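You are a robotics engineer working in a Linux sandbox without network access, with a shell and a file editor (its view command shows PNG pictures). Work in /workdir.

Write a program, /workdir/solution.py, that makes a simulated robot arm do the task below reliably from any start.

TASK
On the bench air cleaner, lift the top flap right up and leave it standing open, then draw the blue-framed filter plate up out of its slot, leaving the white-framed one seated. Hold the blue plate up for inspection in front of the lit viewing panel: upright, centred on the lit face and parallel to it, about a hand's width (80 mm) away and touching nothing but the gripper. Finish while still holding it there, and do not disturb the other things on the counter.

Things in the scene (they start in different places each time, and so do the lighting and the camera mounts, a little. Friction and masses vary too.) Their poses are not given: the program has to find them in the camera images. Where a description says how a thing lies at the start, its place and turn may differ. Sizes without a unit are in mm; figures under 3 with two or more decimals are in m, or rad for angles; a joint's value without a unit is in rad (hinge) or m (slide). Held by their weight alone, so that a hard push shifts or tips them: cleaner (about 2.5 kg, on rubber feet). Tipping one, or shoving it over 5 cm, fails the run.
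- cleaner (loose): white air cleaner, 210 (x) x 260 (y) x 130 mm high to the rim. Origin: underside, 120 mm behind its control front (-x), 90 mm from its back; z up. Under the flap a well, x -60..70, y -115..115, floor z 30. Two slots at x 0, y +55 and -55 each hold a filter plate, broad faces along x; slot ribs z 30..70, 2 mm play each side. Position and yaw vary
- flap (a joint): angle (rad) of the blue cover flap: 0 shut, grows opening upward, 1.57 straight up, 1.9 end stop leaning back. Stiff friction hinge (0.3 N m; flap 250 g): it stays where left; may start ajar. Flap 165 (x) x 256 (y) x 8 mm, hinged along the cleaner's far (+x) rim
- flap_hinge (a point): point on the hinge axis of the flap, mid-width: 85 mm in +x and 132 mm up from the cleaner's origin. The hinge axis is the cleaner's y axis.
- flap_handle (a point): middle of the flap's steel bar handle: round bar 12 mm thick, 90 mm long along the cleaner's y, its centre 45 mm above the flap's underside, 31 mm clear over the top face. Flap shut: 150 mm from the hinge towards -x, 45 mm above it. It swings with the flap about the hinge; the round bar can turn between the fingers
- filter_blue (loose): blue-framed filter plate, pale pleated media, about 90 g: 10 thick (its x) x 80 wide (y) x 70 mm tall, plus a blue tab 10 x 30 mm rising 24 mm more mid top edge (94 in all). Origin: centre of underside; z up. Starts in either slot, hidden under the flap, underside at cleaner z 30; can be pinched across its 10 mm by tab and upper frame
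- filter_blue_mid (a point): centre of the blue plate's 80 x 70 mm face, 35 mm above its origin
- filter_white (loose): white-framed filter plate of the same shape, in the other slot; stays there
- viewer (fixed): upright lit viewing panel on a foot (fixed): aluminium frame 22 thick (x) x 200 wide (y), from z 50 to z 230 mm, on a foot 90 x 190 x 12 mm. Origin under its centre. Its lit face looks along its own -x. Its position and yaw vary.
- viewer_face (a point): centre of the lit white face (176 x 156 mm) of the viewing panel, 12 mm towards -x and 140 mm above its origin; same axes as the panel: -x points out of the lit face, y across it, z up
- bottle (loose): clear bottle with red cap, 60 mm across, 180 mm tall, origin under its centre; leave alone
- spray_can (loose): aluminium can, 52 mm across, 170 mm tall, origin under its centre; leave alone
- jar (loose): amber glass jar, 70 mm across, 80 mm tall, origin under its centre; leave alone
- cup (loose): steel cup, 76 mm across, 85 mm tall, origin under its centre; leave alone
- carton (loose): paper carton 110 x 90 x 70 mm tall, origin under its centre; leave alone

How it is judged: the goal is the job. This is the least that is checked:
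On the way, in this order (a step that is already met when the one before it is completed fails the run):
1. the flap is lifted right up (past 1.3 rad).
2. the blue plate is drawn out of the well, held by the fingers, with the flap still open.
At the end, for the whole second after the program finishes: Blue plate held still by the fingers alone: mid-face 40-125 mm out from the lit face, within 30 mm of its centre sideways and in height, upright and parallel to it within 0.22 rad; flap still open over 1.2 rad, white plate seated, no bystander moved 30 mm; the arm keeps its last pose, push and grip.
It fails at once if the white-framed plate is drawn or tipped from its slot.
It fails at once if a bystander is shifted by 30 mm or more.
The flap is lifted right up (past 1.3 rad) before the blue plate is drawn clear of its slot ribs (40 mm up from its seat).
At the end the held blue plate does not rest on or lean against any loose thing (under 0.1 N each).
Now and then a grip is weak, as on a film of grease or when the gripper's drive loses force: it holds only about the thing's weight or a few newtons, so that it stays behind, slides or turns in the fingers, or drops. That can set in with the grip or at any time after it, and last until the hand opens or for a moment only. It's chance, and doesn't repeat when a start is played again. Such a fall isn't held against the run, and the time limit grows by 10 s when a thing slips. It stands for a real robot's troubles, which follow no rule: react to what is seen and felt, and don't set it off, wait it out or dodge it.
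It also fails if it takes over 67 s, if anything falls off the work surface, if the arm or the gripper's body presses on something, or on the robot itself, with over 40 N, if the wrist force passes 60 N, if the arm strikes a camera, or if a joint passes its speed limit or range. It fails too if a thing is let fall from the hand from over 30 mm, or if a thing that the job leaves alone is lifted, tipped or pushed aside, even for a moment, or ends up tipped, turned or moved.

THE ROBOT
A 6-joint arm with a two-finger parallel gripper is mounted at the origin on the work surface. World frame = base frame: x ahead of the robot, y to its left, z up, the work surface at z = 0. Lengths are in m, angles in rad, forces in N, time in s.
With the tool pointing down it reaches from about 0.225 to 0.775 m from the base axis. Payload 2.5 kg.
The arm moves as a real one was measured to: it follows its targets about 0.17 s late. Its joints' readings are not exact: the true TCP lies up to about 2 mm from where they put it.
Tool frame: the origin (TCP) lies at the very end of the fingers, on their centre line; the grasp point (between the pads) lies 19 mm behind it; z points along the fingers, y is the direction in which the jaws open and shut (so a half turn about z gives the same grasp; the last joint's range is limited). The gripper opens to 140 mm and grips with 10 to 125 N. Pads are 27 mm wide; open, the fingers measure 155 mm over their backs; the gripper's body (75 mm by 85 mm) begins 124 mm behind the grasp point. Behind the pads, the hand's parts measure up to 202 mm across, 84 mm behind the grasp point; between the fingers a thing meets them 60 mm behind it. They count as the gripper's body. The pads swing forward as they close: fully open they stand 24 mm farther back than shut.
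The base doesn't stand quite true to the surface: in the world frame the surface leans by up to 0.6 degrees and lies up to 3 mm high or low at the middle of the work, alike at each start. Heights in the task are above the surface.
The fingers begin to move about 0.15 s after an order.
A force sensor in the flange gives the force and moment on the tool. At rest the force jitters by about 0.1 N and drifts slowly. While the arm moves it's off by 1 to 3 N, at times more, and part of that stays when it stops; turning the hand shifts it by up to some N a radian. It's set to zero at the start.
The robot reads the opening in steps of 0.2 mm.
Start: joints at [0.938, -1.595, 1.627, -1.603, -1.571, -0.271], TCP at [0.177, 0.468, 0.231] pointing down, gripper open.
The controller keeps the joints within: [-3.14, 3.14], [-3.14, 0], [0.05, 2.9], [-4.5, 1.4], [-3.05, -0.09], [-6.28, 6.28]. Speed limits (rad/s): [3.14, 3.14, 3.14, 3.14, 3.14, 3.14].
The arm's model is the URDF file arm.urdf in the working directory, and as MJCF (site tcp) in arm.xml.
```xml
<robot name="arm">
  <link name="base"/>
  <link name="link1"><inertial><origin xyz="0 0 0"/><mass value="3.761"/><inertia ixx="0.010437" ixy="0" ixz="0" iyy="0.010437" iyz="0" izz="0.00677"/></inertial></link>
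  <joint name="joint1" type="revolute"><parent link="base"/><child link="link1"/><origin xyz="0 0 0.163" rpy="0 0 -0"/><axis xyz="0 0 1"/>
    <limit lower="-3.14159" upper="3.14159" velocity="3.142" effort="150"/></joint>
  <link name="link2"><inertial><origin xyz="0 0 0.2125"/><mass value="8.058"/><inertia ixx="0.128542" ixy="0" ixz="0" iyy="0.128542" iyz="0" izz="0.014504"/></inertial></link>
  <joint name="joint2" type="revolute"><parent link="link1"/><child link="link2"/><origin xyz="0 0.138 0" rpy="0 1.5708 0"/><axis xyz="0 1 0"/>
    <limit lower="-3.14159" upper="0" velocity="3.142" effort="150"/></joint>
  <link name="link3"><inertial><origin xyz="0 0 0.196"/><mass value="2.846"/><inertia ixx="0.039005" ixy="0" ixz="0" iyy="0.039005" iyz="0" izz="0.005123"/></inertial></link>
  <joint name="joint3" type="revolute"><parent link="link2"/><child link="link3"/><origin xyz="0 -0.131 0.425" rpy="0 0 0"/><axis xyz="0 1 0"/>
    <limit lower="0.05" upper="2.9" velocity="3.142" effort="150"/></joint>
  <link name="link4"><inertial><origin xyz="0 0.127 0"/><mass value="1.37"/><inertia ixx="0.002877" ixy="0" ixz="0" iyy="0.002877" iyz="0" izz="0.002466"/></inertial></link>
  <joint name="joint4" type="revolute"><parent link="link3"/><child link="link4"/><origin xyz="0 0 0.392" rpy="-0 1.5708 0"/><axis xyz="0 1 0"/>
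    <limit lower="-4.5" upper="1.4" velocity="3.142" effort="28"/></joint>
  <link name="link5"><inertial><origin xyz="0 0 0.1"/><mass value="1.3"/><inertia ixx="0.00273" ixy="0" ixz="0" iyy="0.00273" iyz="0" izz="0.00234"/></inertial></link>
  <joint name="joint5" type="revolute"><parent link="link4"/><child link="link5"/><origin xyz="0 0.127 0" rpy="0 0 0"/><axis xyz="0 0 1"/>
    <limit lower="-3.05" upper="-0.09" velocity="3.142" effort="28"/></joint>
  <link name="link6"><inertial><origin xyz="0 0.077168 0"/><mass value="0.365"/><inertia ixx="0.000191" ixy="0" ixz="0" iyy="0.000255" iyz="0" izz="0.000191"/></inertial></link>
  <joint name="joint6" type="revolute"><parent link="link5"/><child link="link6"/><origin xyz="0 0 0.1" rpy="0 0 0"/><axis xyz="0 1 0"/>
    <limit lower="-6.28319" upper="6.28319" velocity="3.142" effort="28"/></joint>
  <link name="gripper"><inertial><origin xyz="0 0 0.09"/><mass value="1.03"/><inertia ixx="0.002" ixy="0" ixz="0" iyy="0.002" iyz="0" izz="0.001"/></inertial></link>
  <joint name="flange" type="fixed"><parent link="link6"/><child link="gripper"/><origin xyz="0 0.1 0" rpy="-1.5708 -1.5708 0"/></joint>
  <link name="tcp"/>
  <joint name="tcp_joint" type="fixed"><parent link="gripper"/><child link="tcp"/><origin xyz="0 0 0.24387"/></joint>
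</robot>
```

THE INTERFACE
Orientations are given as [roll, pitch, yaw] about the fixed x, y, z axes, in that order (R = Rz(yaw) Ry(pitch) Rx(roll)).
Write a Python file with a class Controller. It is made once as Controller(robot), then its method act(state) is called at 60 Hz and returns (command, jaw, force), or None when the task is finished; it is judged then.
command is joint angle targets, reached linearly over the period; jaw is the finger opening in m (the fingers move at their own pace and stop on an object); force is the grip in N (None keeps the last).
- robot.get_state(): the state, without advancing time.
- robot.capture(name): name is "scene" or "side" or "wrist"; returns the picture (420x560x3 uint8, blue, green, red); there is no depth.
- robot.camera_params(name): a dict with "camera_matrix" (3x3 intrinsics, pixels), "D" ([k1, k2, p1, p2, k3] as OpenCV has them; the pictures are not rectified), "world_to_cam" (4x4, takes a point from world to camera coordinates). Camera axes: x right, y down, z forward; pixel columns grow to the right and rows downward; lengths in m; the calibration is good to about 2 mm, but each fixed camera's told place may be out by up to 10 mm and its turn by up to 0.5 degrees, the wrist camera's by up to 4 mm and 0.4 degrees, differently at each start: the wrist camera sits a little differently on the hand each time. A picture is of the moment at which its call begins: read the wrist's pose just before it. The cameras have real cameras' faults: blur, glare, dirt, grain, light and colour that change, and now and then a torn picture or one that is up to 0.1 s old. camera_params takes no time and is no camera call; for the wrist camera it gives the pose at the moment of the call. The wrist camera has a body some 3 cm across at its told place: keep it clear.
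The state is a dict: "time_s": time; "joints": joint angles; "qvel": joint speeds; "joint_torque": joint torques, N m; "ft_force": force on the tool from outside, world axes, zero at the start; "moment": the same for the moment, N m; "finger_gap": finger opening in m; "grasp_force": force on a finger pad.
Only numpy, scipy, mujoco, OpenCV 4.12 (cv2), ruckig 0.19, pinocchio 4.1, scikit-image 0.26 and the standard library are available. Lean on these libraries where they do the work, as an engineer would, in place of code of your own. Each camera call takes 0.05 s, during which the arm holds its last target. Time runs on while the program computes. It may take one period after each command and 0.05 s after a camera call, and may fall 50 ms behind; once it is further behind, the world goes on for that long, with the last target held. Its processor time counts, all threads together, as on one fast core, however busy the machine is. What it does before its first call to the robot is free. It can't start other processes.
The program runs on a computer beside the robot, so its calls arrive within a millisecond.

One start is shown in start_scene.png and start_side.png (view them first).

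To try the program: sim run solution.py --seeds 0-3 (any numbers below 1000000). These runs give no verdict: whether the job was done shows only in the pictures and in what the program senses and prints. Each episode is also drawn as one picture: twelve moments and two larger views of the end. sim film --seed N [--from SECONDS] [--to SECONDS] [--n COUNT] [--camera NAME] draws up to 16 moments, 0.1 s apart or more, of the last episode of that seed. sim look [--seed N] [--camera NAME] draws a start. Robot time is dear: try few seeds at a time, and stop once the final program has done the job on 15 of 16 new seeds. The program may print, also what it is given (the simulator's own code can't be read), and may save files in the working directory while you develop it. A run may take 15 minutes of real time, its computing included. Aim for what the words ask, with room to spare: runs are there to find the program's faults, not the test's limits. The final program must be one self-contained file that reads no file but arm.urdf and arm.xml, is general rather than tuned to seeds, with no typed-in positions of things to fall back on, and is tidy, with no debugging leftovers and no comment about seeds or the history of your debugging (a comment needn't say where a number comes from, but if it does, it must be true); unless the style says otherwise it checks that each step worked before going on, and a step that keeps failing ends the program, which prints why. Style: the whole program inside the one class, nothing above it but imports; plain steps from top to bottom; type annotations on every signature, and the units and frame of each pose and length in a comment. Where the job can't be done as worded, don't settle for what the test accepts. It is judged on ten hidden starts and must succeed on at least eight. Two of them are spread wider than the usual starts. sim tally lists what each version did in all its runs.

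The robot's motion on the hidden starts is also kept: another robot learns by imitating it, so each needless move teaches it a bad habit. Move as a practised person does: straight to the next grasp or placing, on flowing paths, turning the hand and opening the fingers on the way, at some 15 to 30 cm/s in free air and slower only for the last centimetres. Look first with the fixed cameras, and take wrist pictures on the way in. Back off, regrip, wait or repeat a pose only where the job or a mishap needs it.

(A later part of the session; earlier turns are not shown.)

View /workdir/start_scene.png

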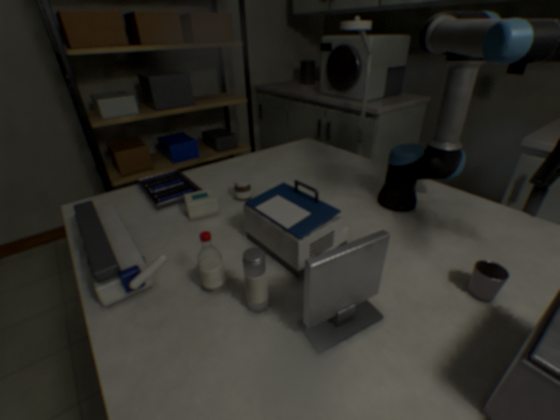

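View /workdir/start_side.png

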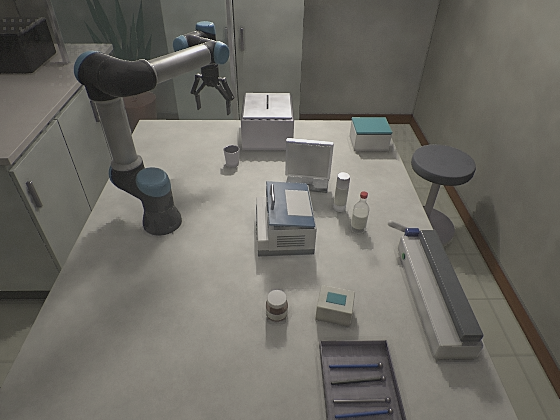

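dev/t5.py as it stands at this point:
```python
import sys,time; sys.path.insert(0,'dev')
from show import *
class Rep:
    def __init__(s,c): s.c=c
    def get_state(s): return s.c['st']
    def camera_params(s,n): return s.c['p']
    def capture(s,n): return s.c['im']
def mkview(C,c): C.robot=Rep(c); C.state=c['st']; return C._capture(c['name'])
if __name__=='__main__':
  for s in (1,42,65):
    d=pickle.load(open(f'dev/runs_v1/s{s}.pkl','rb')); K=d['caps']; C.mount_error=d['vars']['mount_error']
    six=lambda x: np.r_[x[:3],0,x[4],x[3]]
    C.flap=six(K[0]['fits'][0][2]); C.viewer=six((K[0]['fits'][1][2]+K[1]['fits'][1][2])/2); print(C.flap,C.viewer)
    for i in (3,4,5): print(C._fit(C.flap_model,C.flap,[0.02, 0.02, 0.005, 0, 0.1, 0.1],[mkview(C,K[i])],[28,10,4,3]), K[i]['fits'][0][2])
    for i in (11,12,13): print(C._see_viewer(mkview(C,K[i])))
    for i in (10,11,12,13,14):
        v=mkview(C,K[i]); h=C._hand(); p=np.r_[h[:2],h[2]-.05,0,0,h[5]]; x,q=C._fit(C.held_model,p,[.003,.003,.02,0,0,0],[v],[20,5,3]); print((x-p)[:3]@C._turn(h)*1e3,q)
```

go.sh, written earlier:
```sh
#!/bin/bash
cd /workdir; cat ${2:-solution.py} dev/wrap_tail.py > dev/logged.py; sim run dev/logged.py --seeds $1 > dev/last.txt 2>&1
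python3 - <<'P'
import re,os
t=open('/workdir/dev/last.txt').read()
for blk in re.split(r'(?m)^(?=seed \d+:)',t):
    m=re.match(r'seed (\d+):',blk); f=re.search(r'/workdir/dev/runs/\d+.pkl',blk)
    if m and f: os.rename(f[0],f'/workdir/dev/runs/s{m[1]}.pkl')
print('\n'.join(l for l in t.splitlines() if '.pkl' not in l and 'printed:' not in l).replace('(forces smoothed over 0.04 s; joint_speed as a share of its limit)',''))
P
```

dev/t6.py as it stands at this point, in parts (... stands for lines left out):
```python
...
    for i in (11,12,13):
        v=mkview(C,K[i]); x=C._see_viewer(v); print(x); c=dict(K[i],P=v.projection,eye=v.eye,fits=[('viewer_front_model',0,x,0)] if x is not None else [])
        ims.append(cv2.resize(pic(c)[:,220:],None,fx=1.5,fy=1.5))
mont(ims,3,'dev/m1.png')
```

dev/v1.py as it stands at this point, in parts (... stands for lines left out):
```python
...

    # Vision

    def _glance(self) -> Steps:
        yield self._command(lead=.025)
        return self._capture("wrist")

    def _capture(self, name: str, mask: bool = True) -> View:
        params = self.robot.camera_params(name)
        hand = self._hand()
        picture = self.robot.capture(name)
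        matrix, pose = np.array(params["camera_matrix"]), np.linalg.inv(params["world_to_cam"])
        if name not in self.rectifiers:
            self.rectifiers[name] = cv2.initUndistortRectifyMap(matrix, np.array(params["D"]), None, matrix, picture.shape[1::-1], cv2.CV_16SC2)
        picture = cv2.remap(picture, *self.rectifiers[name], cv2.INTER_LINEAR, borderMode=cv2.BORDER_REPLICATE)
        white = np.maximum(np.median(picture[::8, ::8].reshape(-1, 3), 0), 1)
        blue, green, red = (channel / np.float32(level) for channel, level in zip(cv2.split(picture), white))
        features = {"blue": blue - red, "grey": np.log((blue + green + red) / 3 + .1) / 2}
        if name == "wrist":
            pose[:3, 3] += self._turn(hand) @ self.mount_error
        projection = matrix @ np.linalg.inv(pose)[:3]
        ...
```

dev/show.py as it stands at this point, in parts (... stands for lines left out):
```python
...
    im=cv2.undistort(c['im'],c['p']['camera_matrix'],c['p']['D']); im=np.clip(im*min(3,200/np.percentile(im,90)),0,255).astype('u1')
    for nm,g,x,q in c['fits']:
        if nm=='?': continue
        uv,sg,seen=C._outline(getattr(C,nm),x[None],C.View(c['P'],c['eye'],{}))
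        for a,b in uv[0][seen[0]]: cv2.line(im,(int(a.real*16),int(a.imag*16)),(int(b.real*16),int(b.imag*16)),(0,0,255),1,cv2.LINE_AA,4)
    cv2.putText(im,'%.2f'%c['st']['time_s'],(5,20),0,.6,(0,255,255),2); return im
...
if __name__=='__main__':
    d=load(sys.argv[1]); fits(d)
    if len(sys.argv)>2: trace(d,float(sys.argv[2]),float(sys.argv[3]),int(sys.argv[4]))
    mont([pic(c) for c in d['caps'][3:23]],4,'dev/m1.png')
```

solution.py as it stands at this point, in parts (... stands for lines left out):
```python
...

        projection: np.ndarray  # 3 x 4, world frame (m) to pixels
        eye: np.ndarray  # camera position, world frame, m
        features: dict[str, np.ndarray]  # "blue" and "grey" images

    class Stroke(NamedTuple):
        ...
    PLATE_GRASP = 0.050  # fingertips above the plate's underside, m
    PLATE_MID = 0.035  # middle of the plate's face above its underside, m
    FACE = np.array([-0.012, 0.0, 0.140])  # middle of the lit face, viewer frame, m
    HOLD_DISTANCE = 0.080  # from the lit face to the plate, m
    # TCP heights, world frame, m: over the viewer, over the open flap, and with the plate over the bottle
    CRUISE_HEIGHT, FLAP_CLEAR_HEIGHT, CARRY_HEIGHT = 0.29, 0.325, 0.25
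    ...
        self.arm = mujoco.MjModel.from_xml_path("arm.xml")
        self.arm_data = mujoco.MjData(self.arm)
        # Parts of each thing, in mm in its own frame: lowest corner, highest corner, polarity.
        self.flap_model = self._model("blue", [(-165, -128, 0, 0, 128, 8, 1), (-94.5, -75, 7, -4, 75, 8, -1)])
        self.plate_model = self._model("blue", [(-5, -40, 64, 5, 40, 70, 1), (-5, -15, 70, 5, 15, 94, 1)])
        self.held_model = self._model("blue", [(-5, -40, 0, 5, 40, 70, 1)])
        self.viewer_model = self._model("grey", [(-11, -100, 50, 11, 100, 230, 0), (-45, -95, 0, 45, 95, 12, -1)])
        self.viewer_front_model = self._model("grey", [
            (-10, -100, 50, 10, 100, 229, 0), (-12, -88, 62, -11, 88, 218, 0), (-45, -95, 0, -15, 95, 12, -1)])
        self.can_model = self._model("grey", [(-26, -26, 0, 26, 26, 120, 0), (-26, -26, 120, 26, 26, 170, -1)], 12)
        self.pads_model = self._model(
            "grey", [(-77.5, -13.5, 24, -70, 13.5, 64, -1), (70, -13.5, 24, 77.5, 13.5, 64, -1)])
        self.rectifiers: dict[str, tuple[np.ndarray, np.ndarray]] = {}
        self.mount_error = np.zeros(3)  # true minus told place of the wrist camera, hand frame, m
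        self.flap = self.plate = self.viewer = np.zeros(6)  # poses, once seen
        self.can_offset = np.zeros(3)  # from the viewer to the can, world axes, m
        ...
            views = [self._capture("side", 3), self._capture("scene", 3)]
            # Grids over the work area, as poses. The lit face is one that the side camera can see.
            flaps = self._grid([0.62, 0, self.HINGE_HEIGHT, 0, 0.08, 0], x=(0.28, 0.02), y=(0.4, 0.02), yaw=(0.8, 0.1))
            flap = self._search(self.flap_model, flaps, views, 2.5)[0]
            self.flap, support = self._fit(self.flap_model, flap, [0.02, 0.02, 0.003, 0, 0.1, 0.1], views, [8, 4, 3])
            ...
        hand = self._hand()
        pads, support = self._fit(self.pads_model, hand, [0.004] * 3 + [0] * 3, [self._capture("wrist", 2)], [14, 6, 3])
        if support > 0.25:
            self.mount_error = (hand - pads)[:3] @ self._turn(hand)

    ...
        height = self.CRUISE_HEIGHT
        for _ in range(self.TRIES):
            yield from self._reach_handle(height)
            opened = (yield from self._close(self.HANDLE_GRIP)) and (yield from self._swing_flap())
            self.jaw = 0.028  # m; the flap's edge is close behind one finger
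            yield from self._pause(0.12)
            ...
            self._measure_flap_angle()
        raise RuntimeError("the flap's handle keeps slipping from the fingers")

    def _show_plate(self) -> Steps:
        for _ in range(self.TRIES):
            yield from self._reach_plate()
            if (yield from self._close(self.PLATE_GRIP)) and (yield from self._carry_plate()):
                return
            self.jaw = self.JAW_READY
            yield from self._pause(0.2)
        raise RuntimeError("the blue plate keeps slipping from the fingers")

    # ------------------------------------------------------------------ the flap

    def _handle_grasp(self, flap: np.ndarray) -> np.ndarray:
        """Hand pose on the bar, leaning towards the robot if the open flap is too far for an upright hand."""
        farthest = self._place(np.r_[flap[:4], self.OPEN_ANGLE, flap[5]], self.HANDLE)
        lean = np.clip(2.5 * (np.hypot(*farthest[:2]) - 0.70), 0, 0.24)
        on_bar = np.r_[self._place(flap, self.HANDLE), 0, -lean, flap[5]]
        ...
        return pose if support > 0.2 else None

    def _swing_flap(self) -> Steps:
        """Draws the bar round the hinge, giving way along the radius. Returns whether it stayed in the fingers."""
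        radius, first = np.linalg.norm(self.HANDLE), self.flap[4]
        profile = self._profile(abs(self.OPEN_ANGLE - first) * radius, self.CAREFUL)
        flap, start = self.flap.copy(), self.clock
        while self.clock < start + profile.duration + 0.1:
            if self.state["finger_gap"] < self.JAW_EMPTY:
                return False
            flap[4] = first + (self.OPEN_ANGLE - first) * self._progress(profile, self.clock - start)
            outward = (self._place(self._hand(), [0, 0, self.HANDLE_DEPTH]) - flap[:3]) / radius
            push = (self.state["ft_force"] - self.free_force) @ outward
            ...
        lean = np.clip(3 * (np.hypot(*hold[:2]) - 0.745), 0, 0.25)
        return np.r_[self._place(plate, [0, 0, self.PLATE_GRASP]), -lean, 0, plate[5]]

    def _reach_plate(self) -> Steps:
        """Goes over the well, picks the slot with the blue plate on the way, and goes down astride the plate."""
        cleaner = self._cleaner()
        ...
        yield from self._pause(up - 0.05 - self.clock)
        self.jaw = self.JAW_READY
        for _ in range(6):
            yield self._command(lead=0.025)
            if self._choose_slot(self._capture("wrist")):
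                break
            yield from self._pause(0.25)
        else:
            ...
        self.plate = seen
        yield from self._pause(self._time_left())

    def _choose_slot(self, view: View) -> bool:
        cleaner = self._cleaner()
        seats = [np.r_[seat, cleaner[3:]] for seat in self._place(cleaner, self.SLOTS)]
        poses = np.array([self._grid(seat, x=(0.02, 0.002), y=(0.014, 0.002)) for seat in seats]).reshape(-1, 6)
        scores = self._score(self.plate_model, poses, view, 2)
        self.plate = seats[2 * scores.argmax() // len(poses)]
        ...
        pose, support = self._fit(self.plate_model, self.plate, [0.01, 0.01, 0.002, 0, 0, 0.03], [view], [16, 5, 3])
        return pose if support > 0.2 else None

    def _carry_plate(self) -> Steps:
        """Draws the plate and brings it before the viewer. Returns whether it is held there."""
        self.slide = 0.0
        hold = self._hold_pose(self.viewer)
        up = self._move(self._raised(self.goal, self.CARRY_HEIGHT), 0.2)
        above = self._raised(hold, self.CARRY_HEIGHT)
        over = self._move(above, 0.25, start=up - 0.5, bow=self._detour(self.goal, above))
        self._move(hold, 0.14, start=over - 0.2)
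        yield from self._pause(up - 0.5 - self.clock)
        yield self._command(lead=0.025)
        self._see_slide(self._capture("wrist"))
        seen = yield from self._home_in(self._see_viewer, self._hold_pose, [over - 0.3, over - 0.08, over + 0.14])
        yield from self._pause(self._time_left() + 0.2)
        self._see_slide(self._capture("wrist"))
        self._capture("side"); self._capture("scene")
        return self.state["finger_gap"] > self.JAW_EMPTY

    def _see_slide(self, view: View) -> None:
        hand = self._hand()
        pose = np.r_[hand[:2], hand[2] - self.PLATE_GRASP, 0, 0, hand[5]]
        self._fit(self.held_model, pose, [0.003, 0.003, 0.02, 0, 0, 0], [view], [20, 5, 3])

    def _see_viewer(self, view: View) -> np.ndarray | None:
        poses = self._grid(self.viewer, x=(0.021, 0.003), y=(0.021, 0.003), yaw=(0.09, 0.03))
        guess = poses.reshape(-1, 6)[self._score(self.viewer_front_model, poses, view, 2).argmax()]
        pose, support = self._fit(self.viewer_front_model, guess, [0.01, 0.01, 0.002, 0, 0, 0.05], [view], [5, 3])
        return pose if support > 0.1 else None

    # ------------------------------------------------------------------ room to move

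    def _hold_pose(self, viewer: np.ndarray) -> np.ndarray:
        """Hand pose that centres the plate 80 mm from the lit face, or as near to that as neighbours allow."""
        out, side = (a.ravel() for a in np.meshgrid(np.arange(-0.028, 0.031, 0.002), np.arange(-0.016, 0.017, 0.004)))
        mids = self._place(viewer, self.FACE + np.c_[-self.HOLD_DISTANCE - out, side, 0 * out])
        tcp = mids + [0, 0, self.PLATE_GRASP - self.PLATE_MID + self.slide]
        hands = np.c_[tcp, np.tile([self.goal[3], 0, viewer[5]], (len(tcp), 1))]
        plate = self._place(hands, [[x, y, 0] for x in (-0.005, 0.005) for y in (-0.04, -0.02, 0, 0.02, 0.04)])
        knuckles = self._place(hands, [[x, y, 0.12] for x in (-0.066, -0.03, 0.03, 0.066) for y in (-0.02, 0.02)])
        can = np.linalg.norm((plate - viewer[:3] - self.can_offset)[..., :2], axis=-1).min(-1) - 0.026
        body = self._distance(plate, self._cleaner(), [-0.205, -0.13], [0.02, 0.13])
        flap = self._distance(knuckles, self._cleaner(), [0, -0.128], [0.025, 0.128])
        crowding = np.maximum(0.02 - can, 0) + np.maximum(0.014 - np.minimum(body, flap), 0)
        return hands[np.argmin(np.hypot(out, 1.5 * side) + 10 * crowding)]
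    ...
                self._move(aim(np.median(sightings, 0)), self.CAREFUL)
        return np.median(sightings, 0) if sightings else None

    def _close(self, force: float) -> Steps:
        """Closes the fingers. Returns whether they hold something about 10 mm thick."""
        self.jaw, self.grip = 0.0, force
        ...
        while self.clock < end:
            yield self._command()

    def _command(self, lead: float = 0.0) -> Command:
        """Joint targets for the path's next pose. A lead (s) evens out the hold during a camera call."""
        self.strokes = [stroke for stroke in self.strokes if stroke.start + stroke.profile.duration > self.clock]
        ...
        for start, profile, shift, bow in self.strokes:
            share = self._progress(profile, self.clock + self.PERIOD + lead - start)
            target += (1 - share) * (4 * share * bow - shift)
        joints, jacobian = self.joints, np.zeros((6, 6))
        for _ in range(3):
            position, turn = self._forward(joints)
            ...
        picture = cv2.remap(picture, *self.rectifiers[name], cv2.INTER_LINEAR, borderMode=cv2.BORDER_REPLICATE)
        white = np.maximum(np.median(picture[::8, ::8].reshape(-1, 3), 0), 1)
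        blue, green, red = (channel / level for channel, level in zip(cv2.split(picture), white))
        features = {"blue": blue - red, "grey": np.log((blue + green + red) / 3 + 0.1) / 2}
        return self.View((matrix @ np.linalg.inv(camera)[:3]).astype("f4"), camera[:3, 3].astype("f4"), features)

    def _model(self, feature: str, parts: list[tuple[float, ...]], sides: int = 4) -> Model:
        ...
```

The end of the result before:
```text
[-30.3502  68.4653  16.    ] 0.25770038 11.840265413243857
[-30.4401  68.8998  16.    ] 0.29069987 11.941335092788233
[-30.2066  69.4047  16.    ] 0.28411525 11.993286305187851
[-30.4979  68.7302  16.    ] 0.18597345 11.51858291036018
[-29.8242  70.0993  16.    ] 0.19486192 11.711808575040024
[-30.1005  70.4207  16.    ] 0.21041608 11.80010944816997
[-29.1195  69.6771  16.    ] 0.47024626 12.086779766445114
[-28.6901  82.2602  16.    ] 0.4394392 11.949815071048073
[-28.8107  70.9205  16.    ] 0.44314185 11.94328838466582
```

```bash
cd /workdir; python3 - <<'E'
s=open('solution.py').read()
a=s.index("    def _see_viewer("); b=s.index("    # ------------------------------------------------------------------ room")
s=s[:a]+'''    def _see_viewer(self, view: View) -> np.ndarray | None:
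        """The green button on the foot gives the place even in glare; the edges then give the turn."""
        poses = self._grid(self.viewer, x=(0.036, 0.0015), y=(0.036, 0.0015))
        scores = self._score(self.button_model, poses, view, 2)
        if scores.max() < 0.012:
            return None
        guess = poses.reshape(-1, 6)[scores.argmax()]
        return self._fit(self.viewer_front_model, guess, [0.002, 0.002, 0.001, 0, 0, 0.03], [view], [8, 4, 3])[0]

'''+s[b:]
s=s.replace("""        self.can_model =""","""        self.button_model = self._model("green", [(-35.5, 64.5, 12, -24.5, 75.5, 16, 1)])
        self.can_model =""")
s=s.replace('''features = {"blue": blue - red, "grey": np.log((blue + green + red) / 3 + 0.1) / 2}''','''features = {"blue": blue - red, "green": np.maximum(green - np.maximum(blue, red), 0),
                    "grey": np.log((blue + green + red) / 3 + 0.1) / 2}''')
s=s.replace('# "blue" and "grey" images','# "blue", "green" and "grey" images')
open('solution.py','w').write(s)
E
cat > dev/t8.py <<'E'
from t5 import *
six=lambda x: np.r_[x[:3],0,x[4],x[3]]
ims=[]
for f in ('runs_v1/s1','runs_v1/s42','runs_v1/s65','runs/s0','runs/s63'):
    d=pickle.load(open(f'dev/{f}.pkl','rb')); K=d['caps']; C.mount_error=d['vars']['mount_error']
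    C.viewer=six((K[0]['fits'][1][2]+K[1]['fits'][1][2])/2) if 'v1' in f else d['vars']['viewer']; print(C.viewer)
    for c in K:
      if c['name']=='wrist' and any('viewer' in q[0] for q in c['fits']):
        v=mkview(C,c); t=time.time(); x=C._see_viewer(v); t=time.time()-t
        g=C._grid(C.viewer, x=(0.036, 0.0015), y=(0.036, 0.0015)); sc=C._score(C.button_model,g,v,2)
        print('  ',x,sc.max(),C._score(C.button_model,g+[0,-.08,0,0,0,0],v,2).max(),t); c=dict(c,P=v.projection,eye=v.eye,fits=[('viewer_front_model',0,x,0)] if x is not None else [])
        ims.append(pic(c)[:,220:])
mont(ims,6,'dev/m1.png')
E
python3 dev/t8.py
```

View /workdir/dev/m1.png

```text
[0.6129 0.3718 0.     0.     0.     1.8153]
   [ 0.6061  0.3802 -0.0003  0.      0.      1.7913] 0.028263677 0.0006672181 0.014469146728515625
   [ 0.6063  0.3801 -0.0005  0.      0.      1.7949] 0.02898869 6.6730005e-05 0.01234579086303711
   [ 0.606   0.3801 -0.0001  0.      0.      1.8013] 0.028857373 0.00020468011 0.01265716552734375
[0.5397 0.4707 0.     0.     0.     1.5998]
   [ 0.5342  0.462  -0.0003  0.      0.      1.5849] 0.024977546 0.0011515017 0.012668371200561523
   [ 0.535   0.4609 -0.      0.      0.      1.5977] 0.025489789 0.0015833426 0.012887239456176758
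   [ 0.535   0.4614 -0.      0.      0.      1.6059] 0.026055735 0.001758124 0.012433528900146484
[0.6667 0.2126 0.     0.     0.     2.2593]
   [ 0.6625  0.2334 -0.0001  0.      0.      2.2411] 0.031095989 0.0024275556 0.012877464294433594
   [ 0.6642  0.2327 -0.0004  0.      0.      2.2257] 0.031141127 0.0029228916 0.012249946594238281
   [0.6623 0.2315 0.     0.     0.     2.2408] 0.03138281 0.0022425805 0.012154340744018555
[0.654  0.1795 0.     0.     0.     1.53  ]
   [ 0.658   0.1873 -0.0001  0.      0.      1.5272] 0.02807941 0.0016727658 0.012370824813842773
   [ 0.658   0.1876 -0.      0.      0.      1.5272] 0.027964514 0.0020209616 0.012552261352539062
   [ 0.6579  0.1879 -0.0002  0.      0.      1.5388] 0.028902685 0.0018161316 0.012317419052124023
[0.51   0.311  0.     0.     0.     1.7002]
   [0.5053 0.31   0.0002 0.     0.     1.6788] 0.029283896 0.00077508925 0.013007164001464844
   [ 0.5056  0.3096 -0.0005  0.      0.      1.6793] 0.029421542 0.0012201902 0.013315677642822266
   [ 0.506   0.3093 -0.0001  0.      0.      1.6829] 0.029475888 0.0006546715 0.01341700553894043
```

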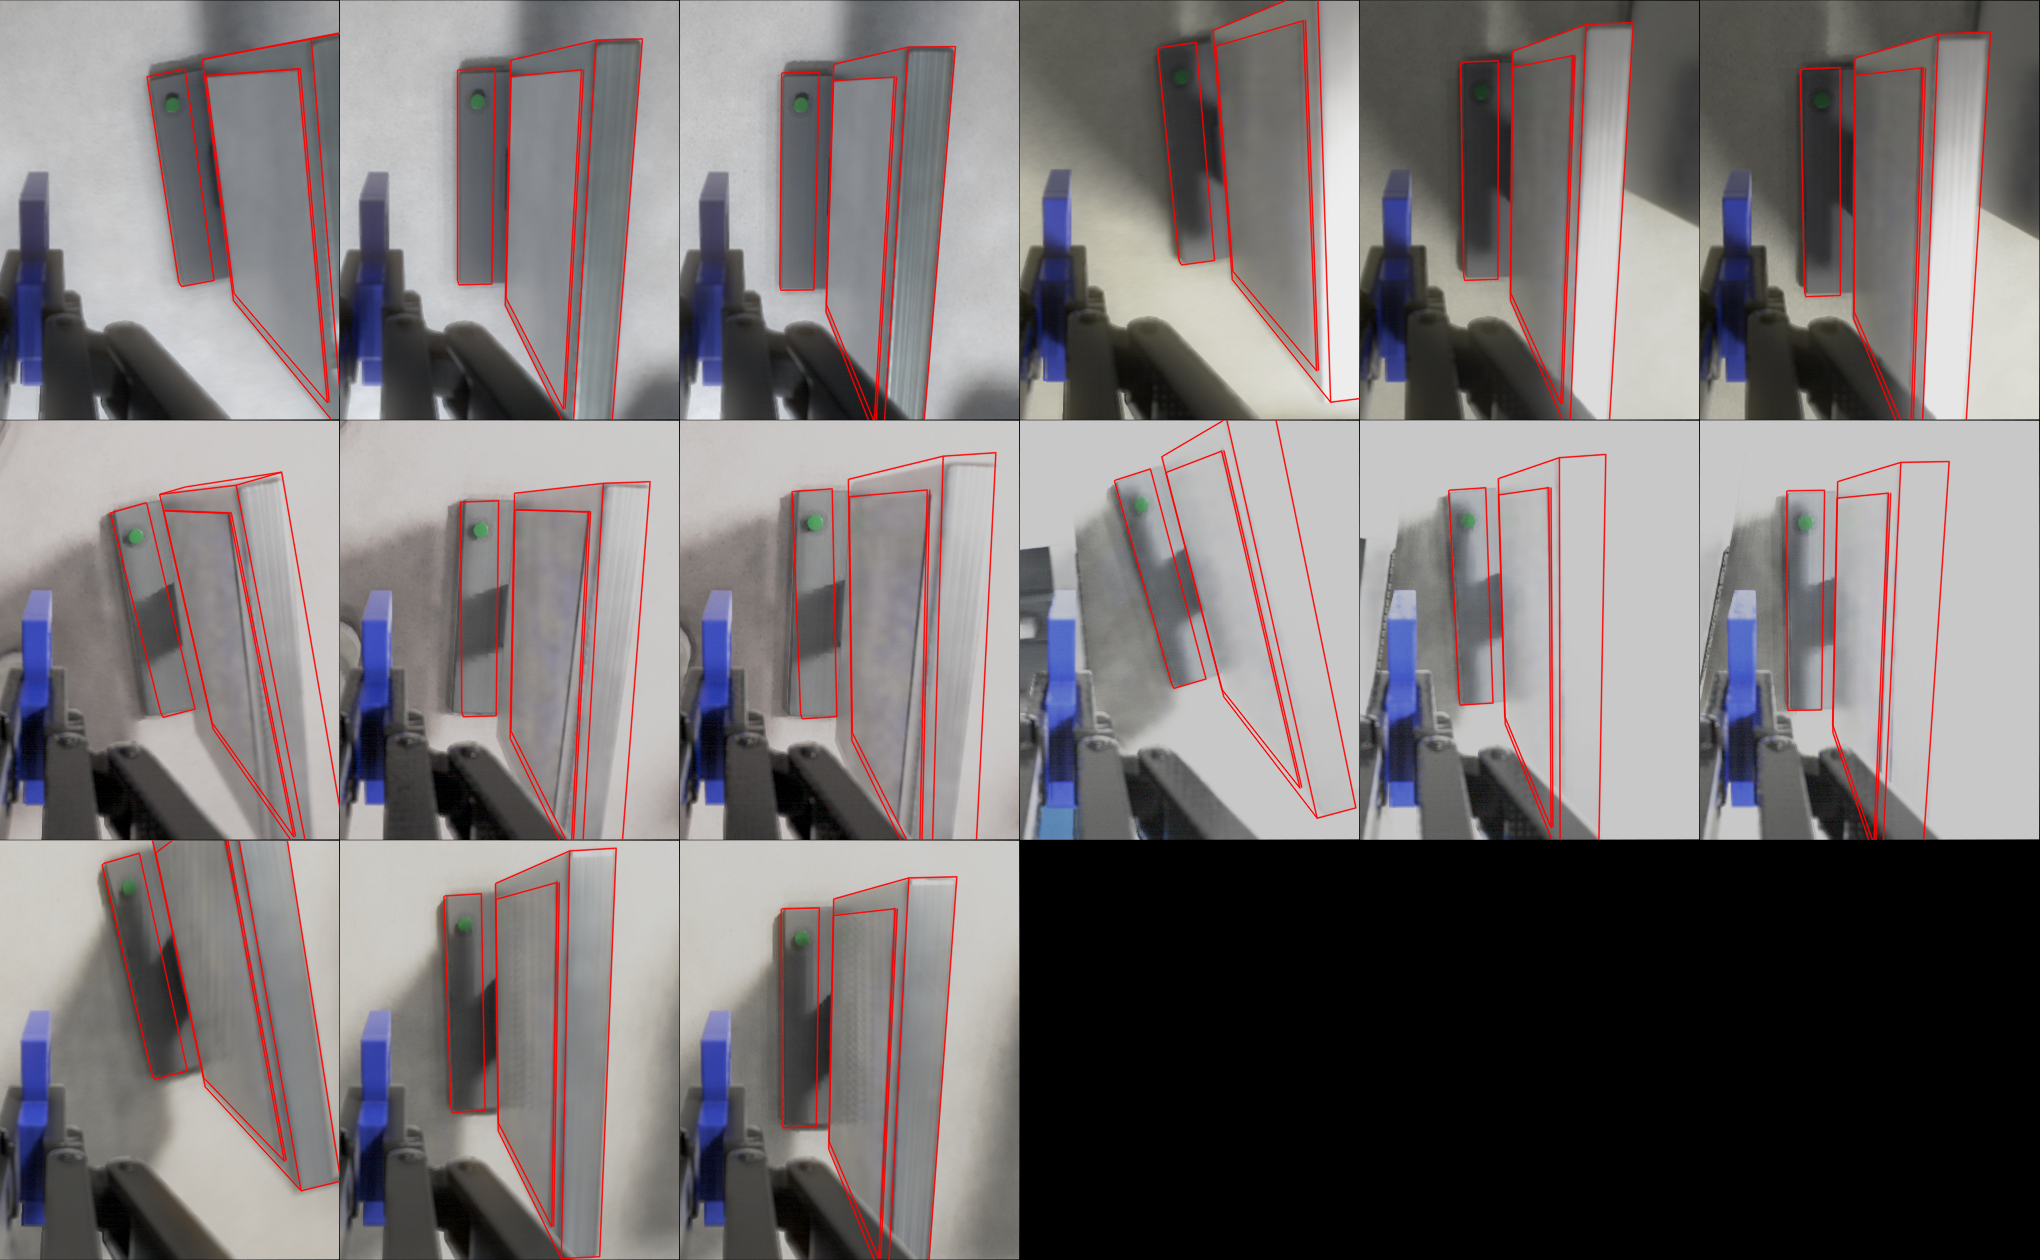

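```bash
cd /workdir; python3 - <<'E'
s=open('solution.py').read()
s=s.replace('''        guess = poses.reshape(-1, 6)[scores.argmax()]
        return self._fit(self.viewer_front_model, guess, [0.002, 0.002, 0.001, 0, 0, 0.03], [view], [8, 4, 3])[0]
''','''        pose = poses.reshape(-1, 6)[scores.argmax()]
        poses = self._grid(pose, yaw=(0.15, 0.01)).reshape(-1, 6)
        poses[:, :3] += self._place(pose, self.BUTTON) - self._place(poses, self.BUTTON)[:, 0]
        pose = poses[self._score(self.viewer_front_model, poses, view, 2).argmax()]
        return self._fit(self.viewer_front_model, pose, [0.002, 0.002, 0.001, 0, 0, 0.02], [view], [5, 3])[0]
''')
s=s.replace('''    HOLD_DISTANCE =''','''    BUTTON = np.array([[-0.030, 0.070, 0.016]])  # green button on the foot, viewer frame, m
    HOLD_DISTANCE =''')
s=s.replace('''        features: dict[str, np.ndarray]  # "blue", "green" and "grey" images
''','''        features: dict[str, np.ndarray]  # "blue", "green" and "grey" images
        hand: np.ndarray  # the hand's pose at that moment
''')
s=s.replace('''        return self.View((matrix @ np.linalg.inv(camera)[:3]).astype("f4"), camera[:3, 3].astype("f4"), features)''','''        projection = matrix @ np.linalg.inv(camera)[:3]
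        return self.View(projection.astype("f4"), camera[:3, 3].astype("f4"), features, hand)''')
a=s.index("    def _show_plate("); b=s.index("    # ------------------------------------------------------------------ the flap")
s=s[:a]+'''    def _show_plate(self) -> Steps:
        yield from self._cross_to_well()
        height = self.FLAP_CLEAR_HEIGHT
        for _ in range(self.TRIES):
            yield from self._reach_plate(height)
            if (yield from self._close(self.PLATE_GRIP)) and (yield from self._while_holding(self._carry_plate())):
                return
            self.jaw = self.JAW_READY
            yield from self._pause(0.25)
            height = max(self.goal[2], 0.18)  # m, world frame; the fingertips clear the rim
            yield from self._pause(self._move(self._raised(self.goal, height), self.FAST) - self.clock)
        raise RuntimeError("the blue plate keeps slipping from the fingers")

'''+s[b:]
a=s.index("    def _reach_plate("); b=s.index("    def _choose_slot(")
s=s[:a]+'''    def _cross_to_well(self) -> Steps:
        """Lifts the hand off the bar and starts it over the flap's edge towards the well."""
        cleaner = self._cleaner()
        well = self._plate_grasp(np.r_[self._place(cleaner, self.SLOTS.mean(0)), cleaner[3:]])
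        up = self._move(self._backed_off(self.goal, self.FLAP_CLEAR_HEIGHT), self.FAST)
        self._move(self._raised(well, self.FLAP_CLEAR_HEIGHT), self.FAST, start=up - 0.25)
        yield from self._pause(up - 0.05 - self.clock)
        self.jaw = self.JAW_READY

    def _reach_plate(self, height: float) -> Steps:
        """Picks the slot with the blue plate, goes over it at a TCP height (world frame, m) and down astride it."""
        for _ in range(6):
            if self._choose_slot((yield from self._glance())):
                break
            yield from self._pause(0.25)
        else:
            raise RuntimeError("the blue plate is not standing in either slot")
        grasp = self._plate_grasp(self.plate)
        self._move(self._raised(grasp, height), self.FAST)
        over = self.clock + self._time_left()
        down = self._move(grasp, 0.21, start=over - 0.35)
        seen = yield from self._home_in(self._see_plate, self._plate_grasp, [down - 1.05, down - 0.8, down - 0.55])
        if seen is None:
            raise RuntimeError("the wrist camera does not show the blue plate")
        self.plate = seen
        yield from self._pause(self._time_left())

'''+s[b:]
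a=s.index("    def _carry_plate("); b=s.index("    def _see_viewer(")
s=s[:a]+'''    def _carry_plate(self) -> Steps:
        """Draws the plate and brings it before the viewer. Returns False if it was put back for a new grasp."""
        grasp, self.slide = self.goal, 0.0
        up = self._move(self._raised(grasp, self.CARRY_HEIGHT), 0.2)
        yield from self._pause(up - 0.6 - self.clock)
        self._measure_slide((yield from self._glance()))
        if self.slide > 0.008 or self.state["grasp_force"] < self.PLATE_GRIP / 4:
            self._halt()
            self.grip = 10.0  # N; lets the plate give way in the fingers as it meets its seat
            self._move(self._raised(grasp, grasp[2] + self.slide), 0.08)
            yield from self._pause(self._time_left() + 0.1)
            return False

        hold = self._hold_pose(self.viewer)
        above = self._raised(hold, self.CARRY_HEIGHT)
        over = self._move(above, 0.25, start=up - 0.5, bow=self._detour(self.goal, above))
        self._move(hold, 0.14, start=over - 0.2)
        seen = yield from self._home_in(self._see_viewer, self._hold_pose, [over - 0.3, over - 0.08, over + 0.14])
        viewer = self.viewer if seen is None else seen

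        # The plate must sit still in the fingers. If it has slid, the hand makes up for it.
        for _ in range(2 * self.TRIES):
            yield from self._pause(self._time_left() + 0.2)
            allowed_for = self.slide
            self._measure_slide(self._capture("wrist"))
            if abs(self.slide - allowed_for) < 0.004:
                self._capture("side"); self._capture("scene")
                return True
            self._move(self._hold_pose(viewer), self.CAREFUL)
        raise RuntimeError("the blue plate does not stay still in the fingers")

    def _measure_slide(self, view: View) -> None:
        unslid = np.r_[view.hand[:2], view.hand[2] - self.PLATE_GRASP, 0, 0, view.hand[5]]
        poses = self._grid([0, 0, -0.02, 0, 0, 0], y=(0.006, 0.001), z=(0.026, 0.001)).reshape(-1, 6)
        poses = np.c_[self._place(unslid, poses[:, :3]), poses[:, 3:] + unslid[3:]]
        pose = poses[self._score(self.held_model, poses, view, 2).argmax()]
        pose, support = self._fit(self.held_model, pose, [0.002, 0.002, 0.005, 0, 0, 0], [view], [5, 3])
        if support > 0.15:
            self.slide = unslid[2] - pose[2]

'''+s[b:]
s=s.replace('''            yield self._command(lead=0.025)
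            pose = see(self._capture("wrist"))
''','''            pose = see((yield from self._glance()))
''')
s=s.replace('''    def _close(self''','''    def _glance(self) -> Steps:
        """Returns a wrist picture taken on the move. The target leads by half the call's length to keep the pace."""
        yield self._command(lead=0.025)
        return self._capture("wrist")

    def _while_holding(self, steps: Steps) -> Steps:
        """Runs the steps and returns their result, but halts and returns False once the fingers are empty."""
        while self.state["finger_gap"] > self.JAW_EMPTY:
            try:
                yield next(steps)
            except StopIteration as finished:
                return finished.value
        self._halt()
        return False

    def _close(self''')
a=s.index("    def _command("); b=s.index("        joints, jacobian = self.joints")
s=s[:a]+'''    def _halt(self) -> None:
        self.goal, self.strokes = self._path(self.clock), []

    def _path(self, moment: float) -> np.ndarray:
        """The hand's planned pose at a time."""
        pose = self.goal.copy()
        for start, profile, shift, bow in self.strokes:
            share = self._progress(profile, moment - start)
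            pose += (1 - share) * (4 * share * bow - shift)
        return pose

    def _command(self, lead: float = 0.0) -> Command:
        """Joint targets for the end of this period, or a lead (s) later."""
        self.strokes = [stroke for stroke in self.strokes if stroke.start + stroke.profile.duration > self.clock]
        target = self._path(self.clock + self.PERIOD + lead)
'''+s[b:]
s=s.replace('''(yield from self._swing_flap())''','''(yield from self._while_holding(self._swing_flap()))''')
s=s.replace('''            if self.state["finger_gap"] < self.JAW_EMPTY:
                return False
            flap[4]''','''            flap[4]''').replace("giving way along the radius. Returns whether it stayed in the fingers.","giving way along the radius. Returns True at the open angle.")
open('solution.py','w').write(s)
E
sed -i "s/C.View(c\['P'\],c\['eye'\],{})/C.View(c['P'],c['eye'],{},None)/; s/d\['caps'\]\[3:23\]/d['caps'][8:28]/" dev/show.py
cat > dev/summ.py <<'E'
from show import *
def summ(s):
    d=load(s); L=[l for l in d['log'] if l[1] is not None]; V=d['vars']
    ph=[];
    for st,c,n,_ in L:
        k=n[2] if len(n)>2 else n[-1]
        if not ph or ph[-1][0]!=k: ph.append((k,round(st['time_s'],1)))
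    vf=[x for c in d['caps'] for nm,g,x,q in c['fits'] if nm=='viewer_front_model']
    sl=[]
    for c in d['caps']:
        for nm,g,x,q in c['fits']:
            if nm=='held_model': sl.append((round(1e3*(C._forward(c['st']['joints'])[0][2]-.05-x[2]),1),round(q,2)))
    st=d['log'][-1][0]; p,R=C._forward(st['joints']); v=np.median(vf,0) if vf else V['viewer']
    rel=(p-[0,0,.015+V['slide']]-C._place(v,C.FACE))@C._turn(v)*1e3
    print(s,' '.join(f'{k[1:]}@{t}' for k,t in ph if k not in('_job','_pause')))
    print('    mid rel face',rel.round(0),'nV',len(vf),'vspread',np.ptp(vf,0)[[0,1,5]].round(3) if vf else None,'fixed-wrist',(V['viewer']-v)[[0,1,5]].round(3),'slide',np.array(sl).tolist(),'gap %.1f'%(st['finger_gap']*1e3),'minq3 %.2f'%min(l[0]['joints'][2] for l in L),
      'sup',[round(q,2) for c in d['caps'] if c['name']=='wrist' for nm,g,x,q in c['fits'] if nm in('flap_model','plate_model')])
    return d
if __name__=='__main__':
    ims=[]
    for s in sys.argv[1:]:
        d=summ(s); K=d['caps']; ims+=[cv2.resize(pic(c),None,fx=.75,fy=.75,interpolation=cv2.INTER_AREA) for c in K[-3:]]
    mont(ims,6,'dev/m1.png')
E
dev/go.sh 100-105; python3 dev/summ.py 100 101 102 103 104 105
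```

View /workdir/dev/m1.png

```text
seed 100: ran (14.71 s, 0.19 s of it while the program computed)
  peaks : {'wrist_N': 13.1, 'joint_speed': 0.34}
seed 101: ran (14.94 s, 0.17 s of it while the program computed)
  peaks : {'wrist_N': 15.09, 'joint_speed': 0.33}
seed 102: ran (15.34 s, 0.38 s of it while the program computed)
  peaks : {'wrist_N': 11.6, 'joint_speed': 0.36}
seed 103: ran (15.88 s, 0.18 s of it while the program computed)
  peaks : {'wrist_N': 13.32, 'joint_speed': 0.31}
seed 104: ran (19.23 s, 0.18 s of it while the program computed)
  peaks : {'wrist_N': 12.86, 'joint_speed': 0.28}
seed 105: ran (19.02 s, 0.41 s of it while the program computed)
  peaks : {'wrist_N': 13.43, 'joint_speed': 0.27}
seed 100 drawn, picture: /workdir/pics/film_40_100.png
seed 101 drawn, picture: /workdir/pics/film_40_101.png
seed 102 drawn, picture: /workdir/pics/film_40_102.png
seed 103 drawn, picture: /workdir/pics/film_40_103.png
seed 104 drawn, picture: /workdir/pics/film_40_104.png
seed 105 drawn, picture: /workdir/pics/film_40_105.png
6 run
100 reach_handle@0.6 close@4.2 while_holding@4.5 cross_to_well@6.6 reach_plate@7.2 close@9.3 while_holding@9.5
    mid rel face [-80.   0.   4.] nV 3 vspread [0.    0.    0.013] fixed-wrist [-0.005 -0.014  0.083] slide [[2.4, 0.48], [-1.6, 0.49]] gap 9.2 minq3 0.75 sup [0.69, 0.57, 0.52, 0.46, 0.49, 0.51]
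101 reach_handle@0.6 close@4.7 while_holding@4.9 cross_to_well@7.0 reach_plate@7.7 close@9.7 while_holding@9.9
    mid rel face [-80.   0.   1.] nV 3 vspread [0.001 0.    0.004] fixed-wrist [ 0.003 -0.012  0.025] slide [[-1.7, 0.5], [-2.0, 0.52]] gap 9.2 minq3 0.70 sup [0.63, 0.56, 0.52, 0.48, 0.5, 0.56]
102 reach_handle@0.8 close@4.7 while_holding@4.9 cross_to_well@7.0 reach_plate@7.7 close@9.7 while_holding@10.0
    mid rel face [-80.   0.   3.] nV 3 vspread [0.    0.    0.007] fixed-wrist [ 0.001 -0.016  0.048] slide [[0.2, 0.4], [-2.3, 0.47]] gap 9.2 minq3 0.73 sup [0.69, 0.63, 0.51, 0.47, 0.5, 0.55]
103 reach_handle@0.6 close@4.5 while_holding@4.7 cross_to_well@6.8 reach_plate@7.5 close@9.4 while_holding@9.7
    mid rel face [-80.   0.  -0.] nV 3 vspread [0.    0.001 0.015] fixed-wrist [-0.006  0.003  0.001] slide [[-0.1, 0.46], [6.1, 0.5], [6.1, 0.51]] gap 8.8 minq3 0.69 sup [0.7, 0.65, 0.59, 0.49, 0.52, 0.54]
104 reach_handle@0.6 close@4.1 while_holding@4.3 cross_to_well@6.4 reach_plate@7.1 close@9.1 while_holding@9.4 reach_plate@12.5 close@13.4 while_holding@13.7
    mid rel face [-80.   0.   2.] nV 3 vspread [0.001 0.    0.011] fixed-wrist [-0.003 -0.007  0.01 ] slide [[9.0, 0.39], [-0.8, 0.45], [-1.8, 0.45]] gap 9.2 minq3 1.01 sup [0.63, 0.65, 0.49, 0.47, 0.51, 0.57, 0.57, 0.53, 0.5]
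105 reach_handle@0.8 close@4.5 while_holding@4.7 cross_to_well@6.8 reach_plate@7.4 close@9.4 while_holding@9.7 reach_plate@12.5 close@13.4 while_holding@13.7
    mid rel face [-80.   0.   1.] nV 3 vspread [0.    0.001 0.005] fixed-wrist [-0.003 -0.012  0.024] slide [[28.5, 0.43], [-3.1, 0.6], [-3.4, 0.64]] gap 9.2 minq3 0.74 sup [0.66, 0.54, 0.46, 0.47, 0.47, 0.5, 0.42, 0.51, 0.53]
```

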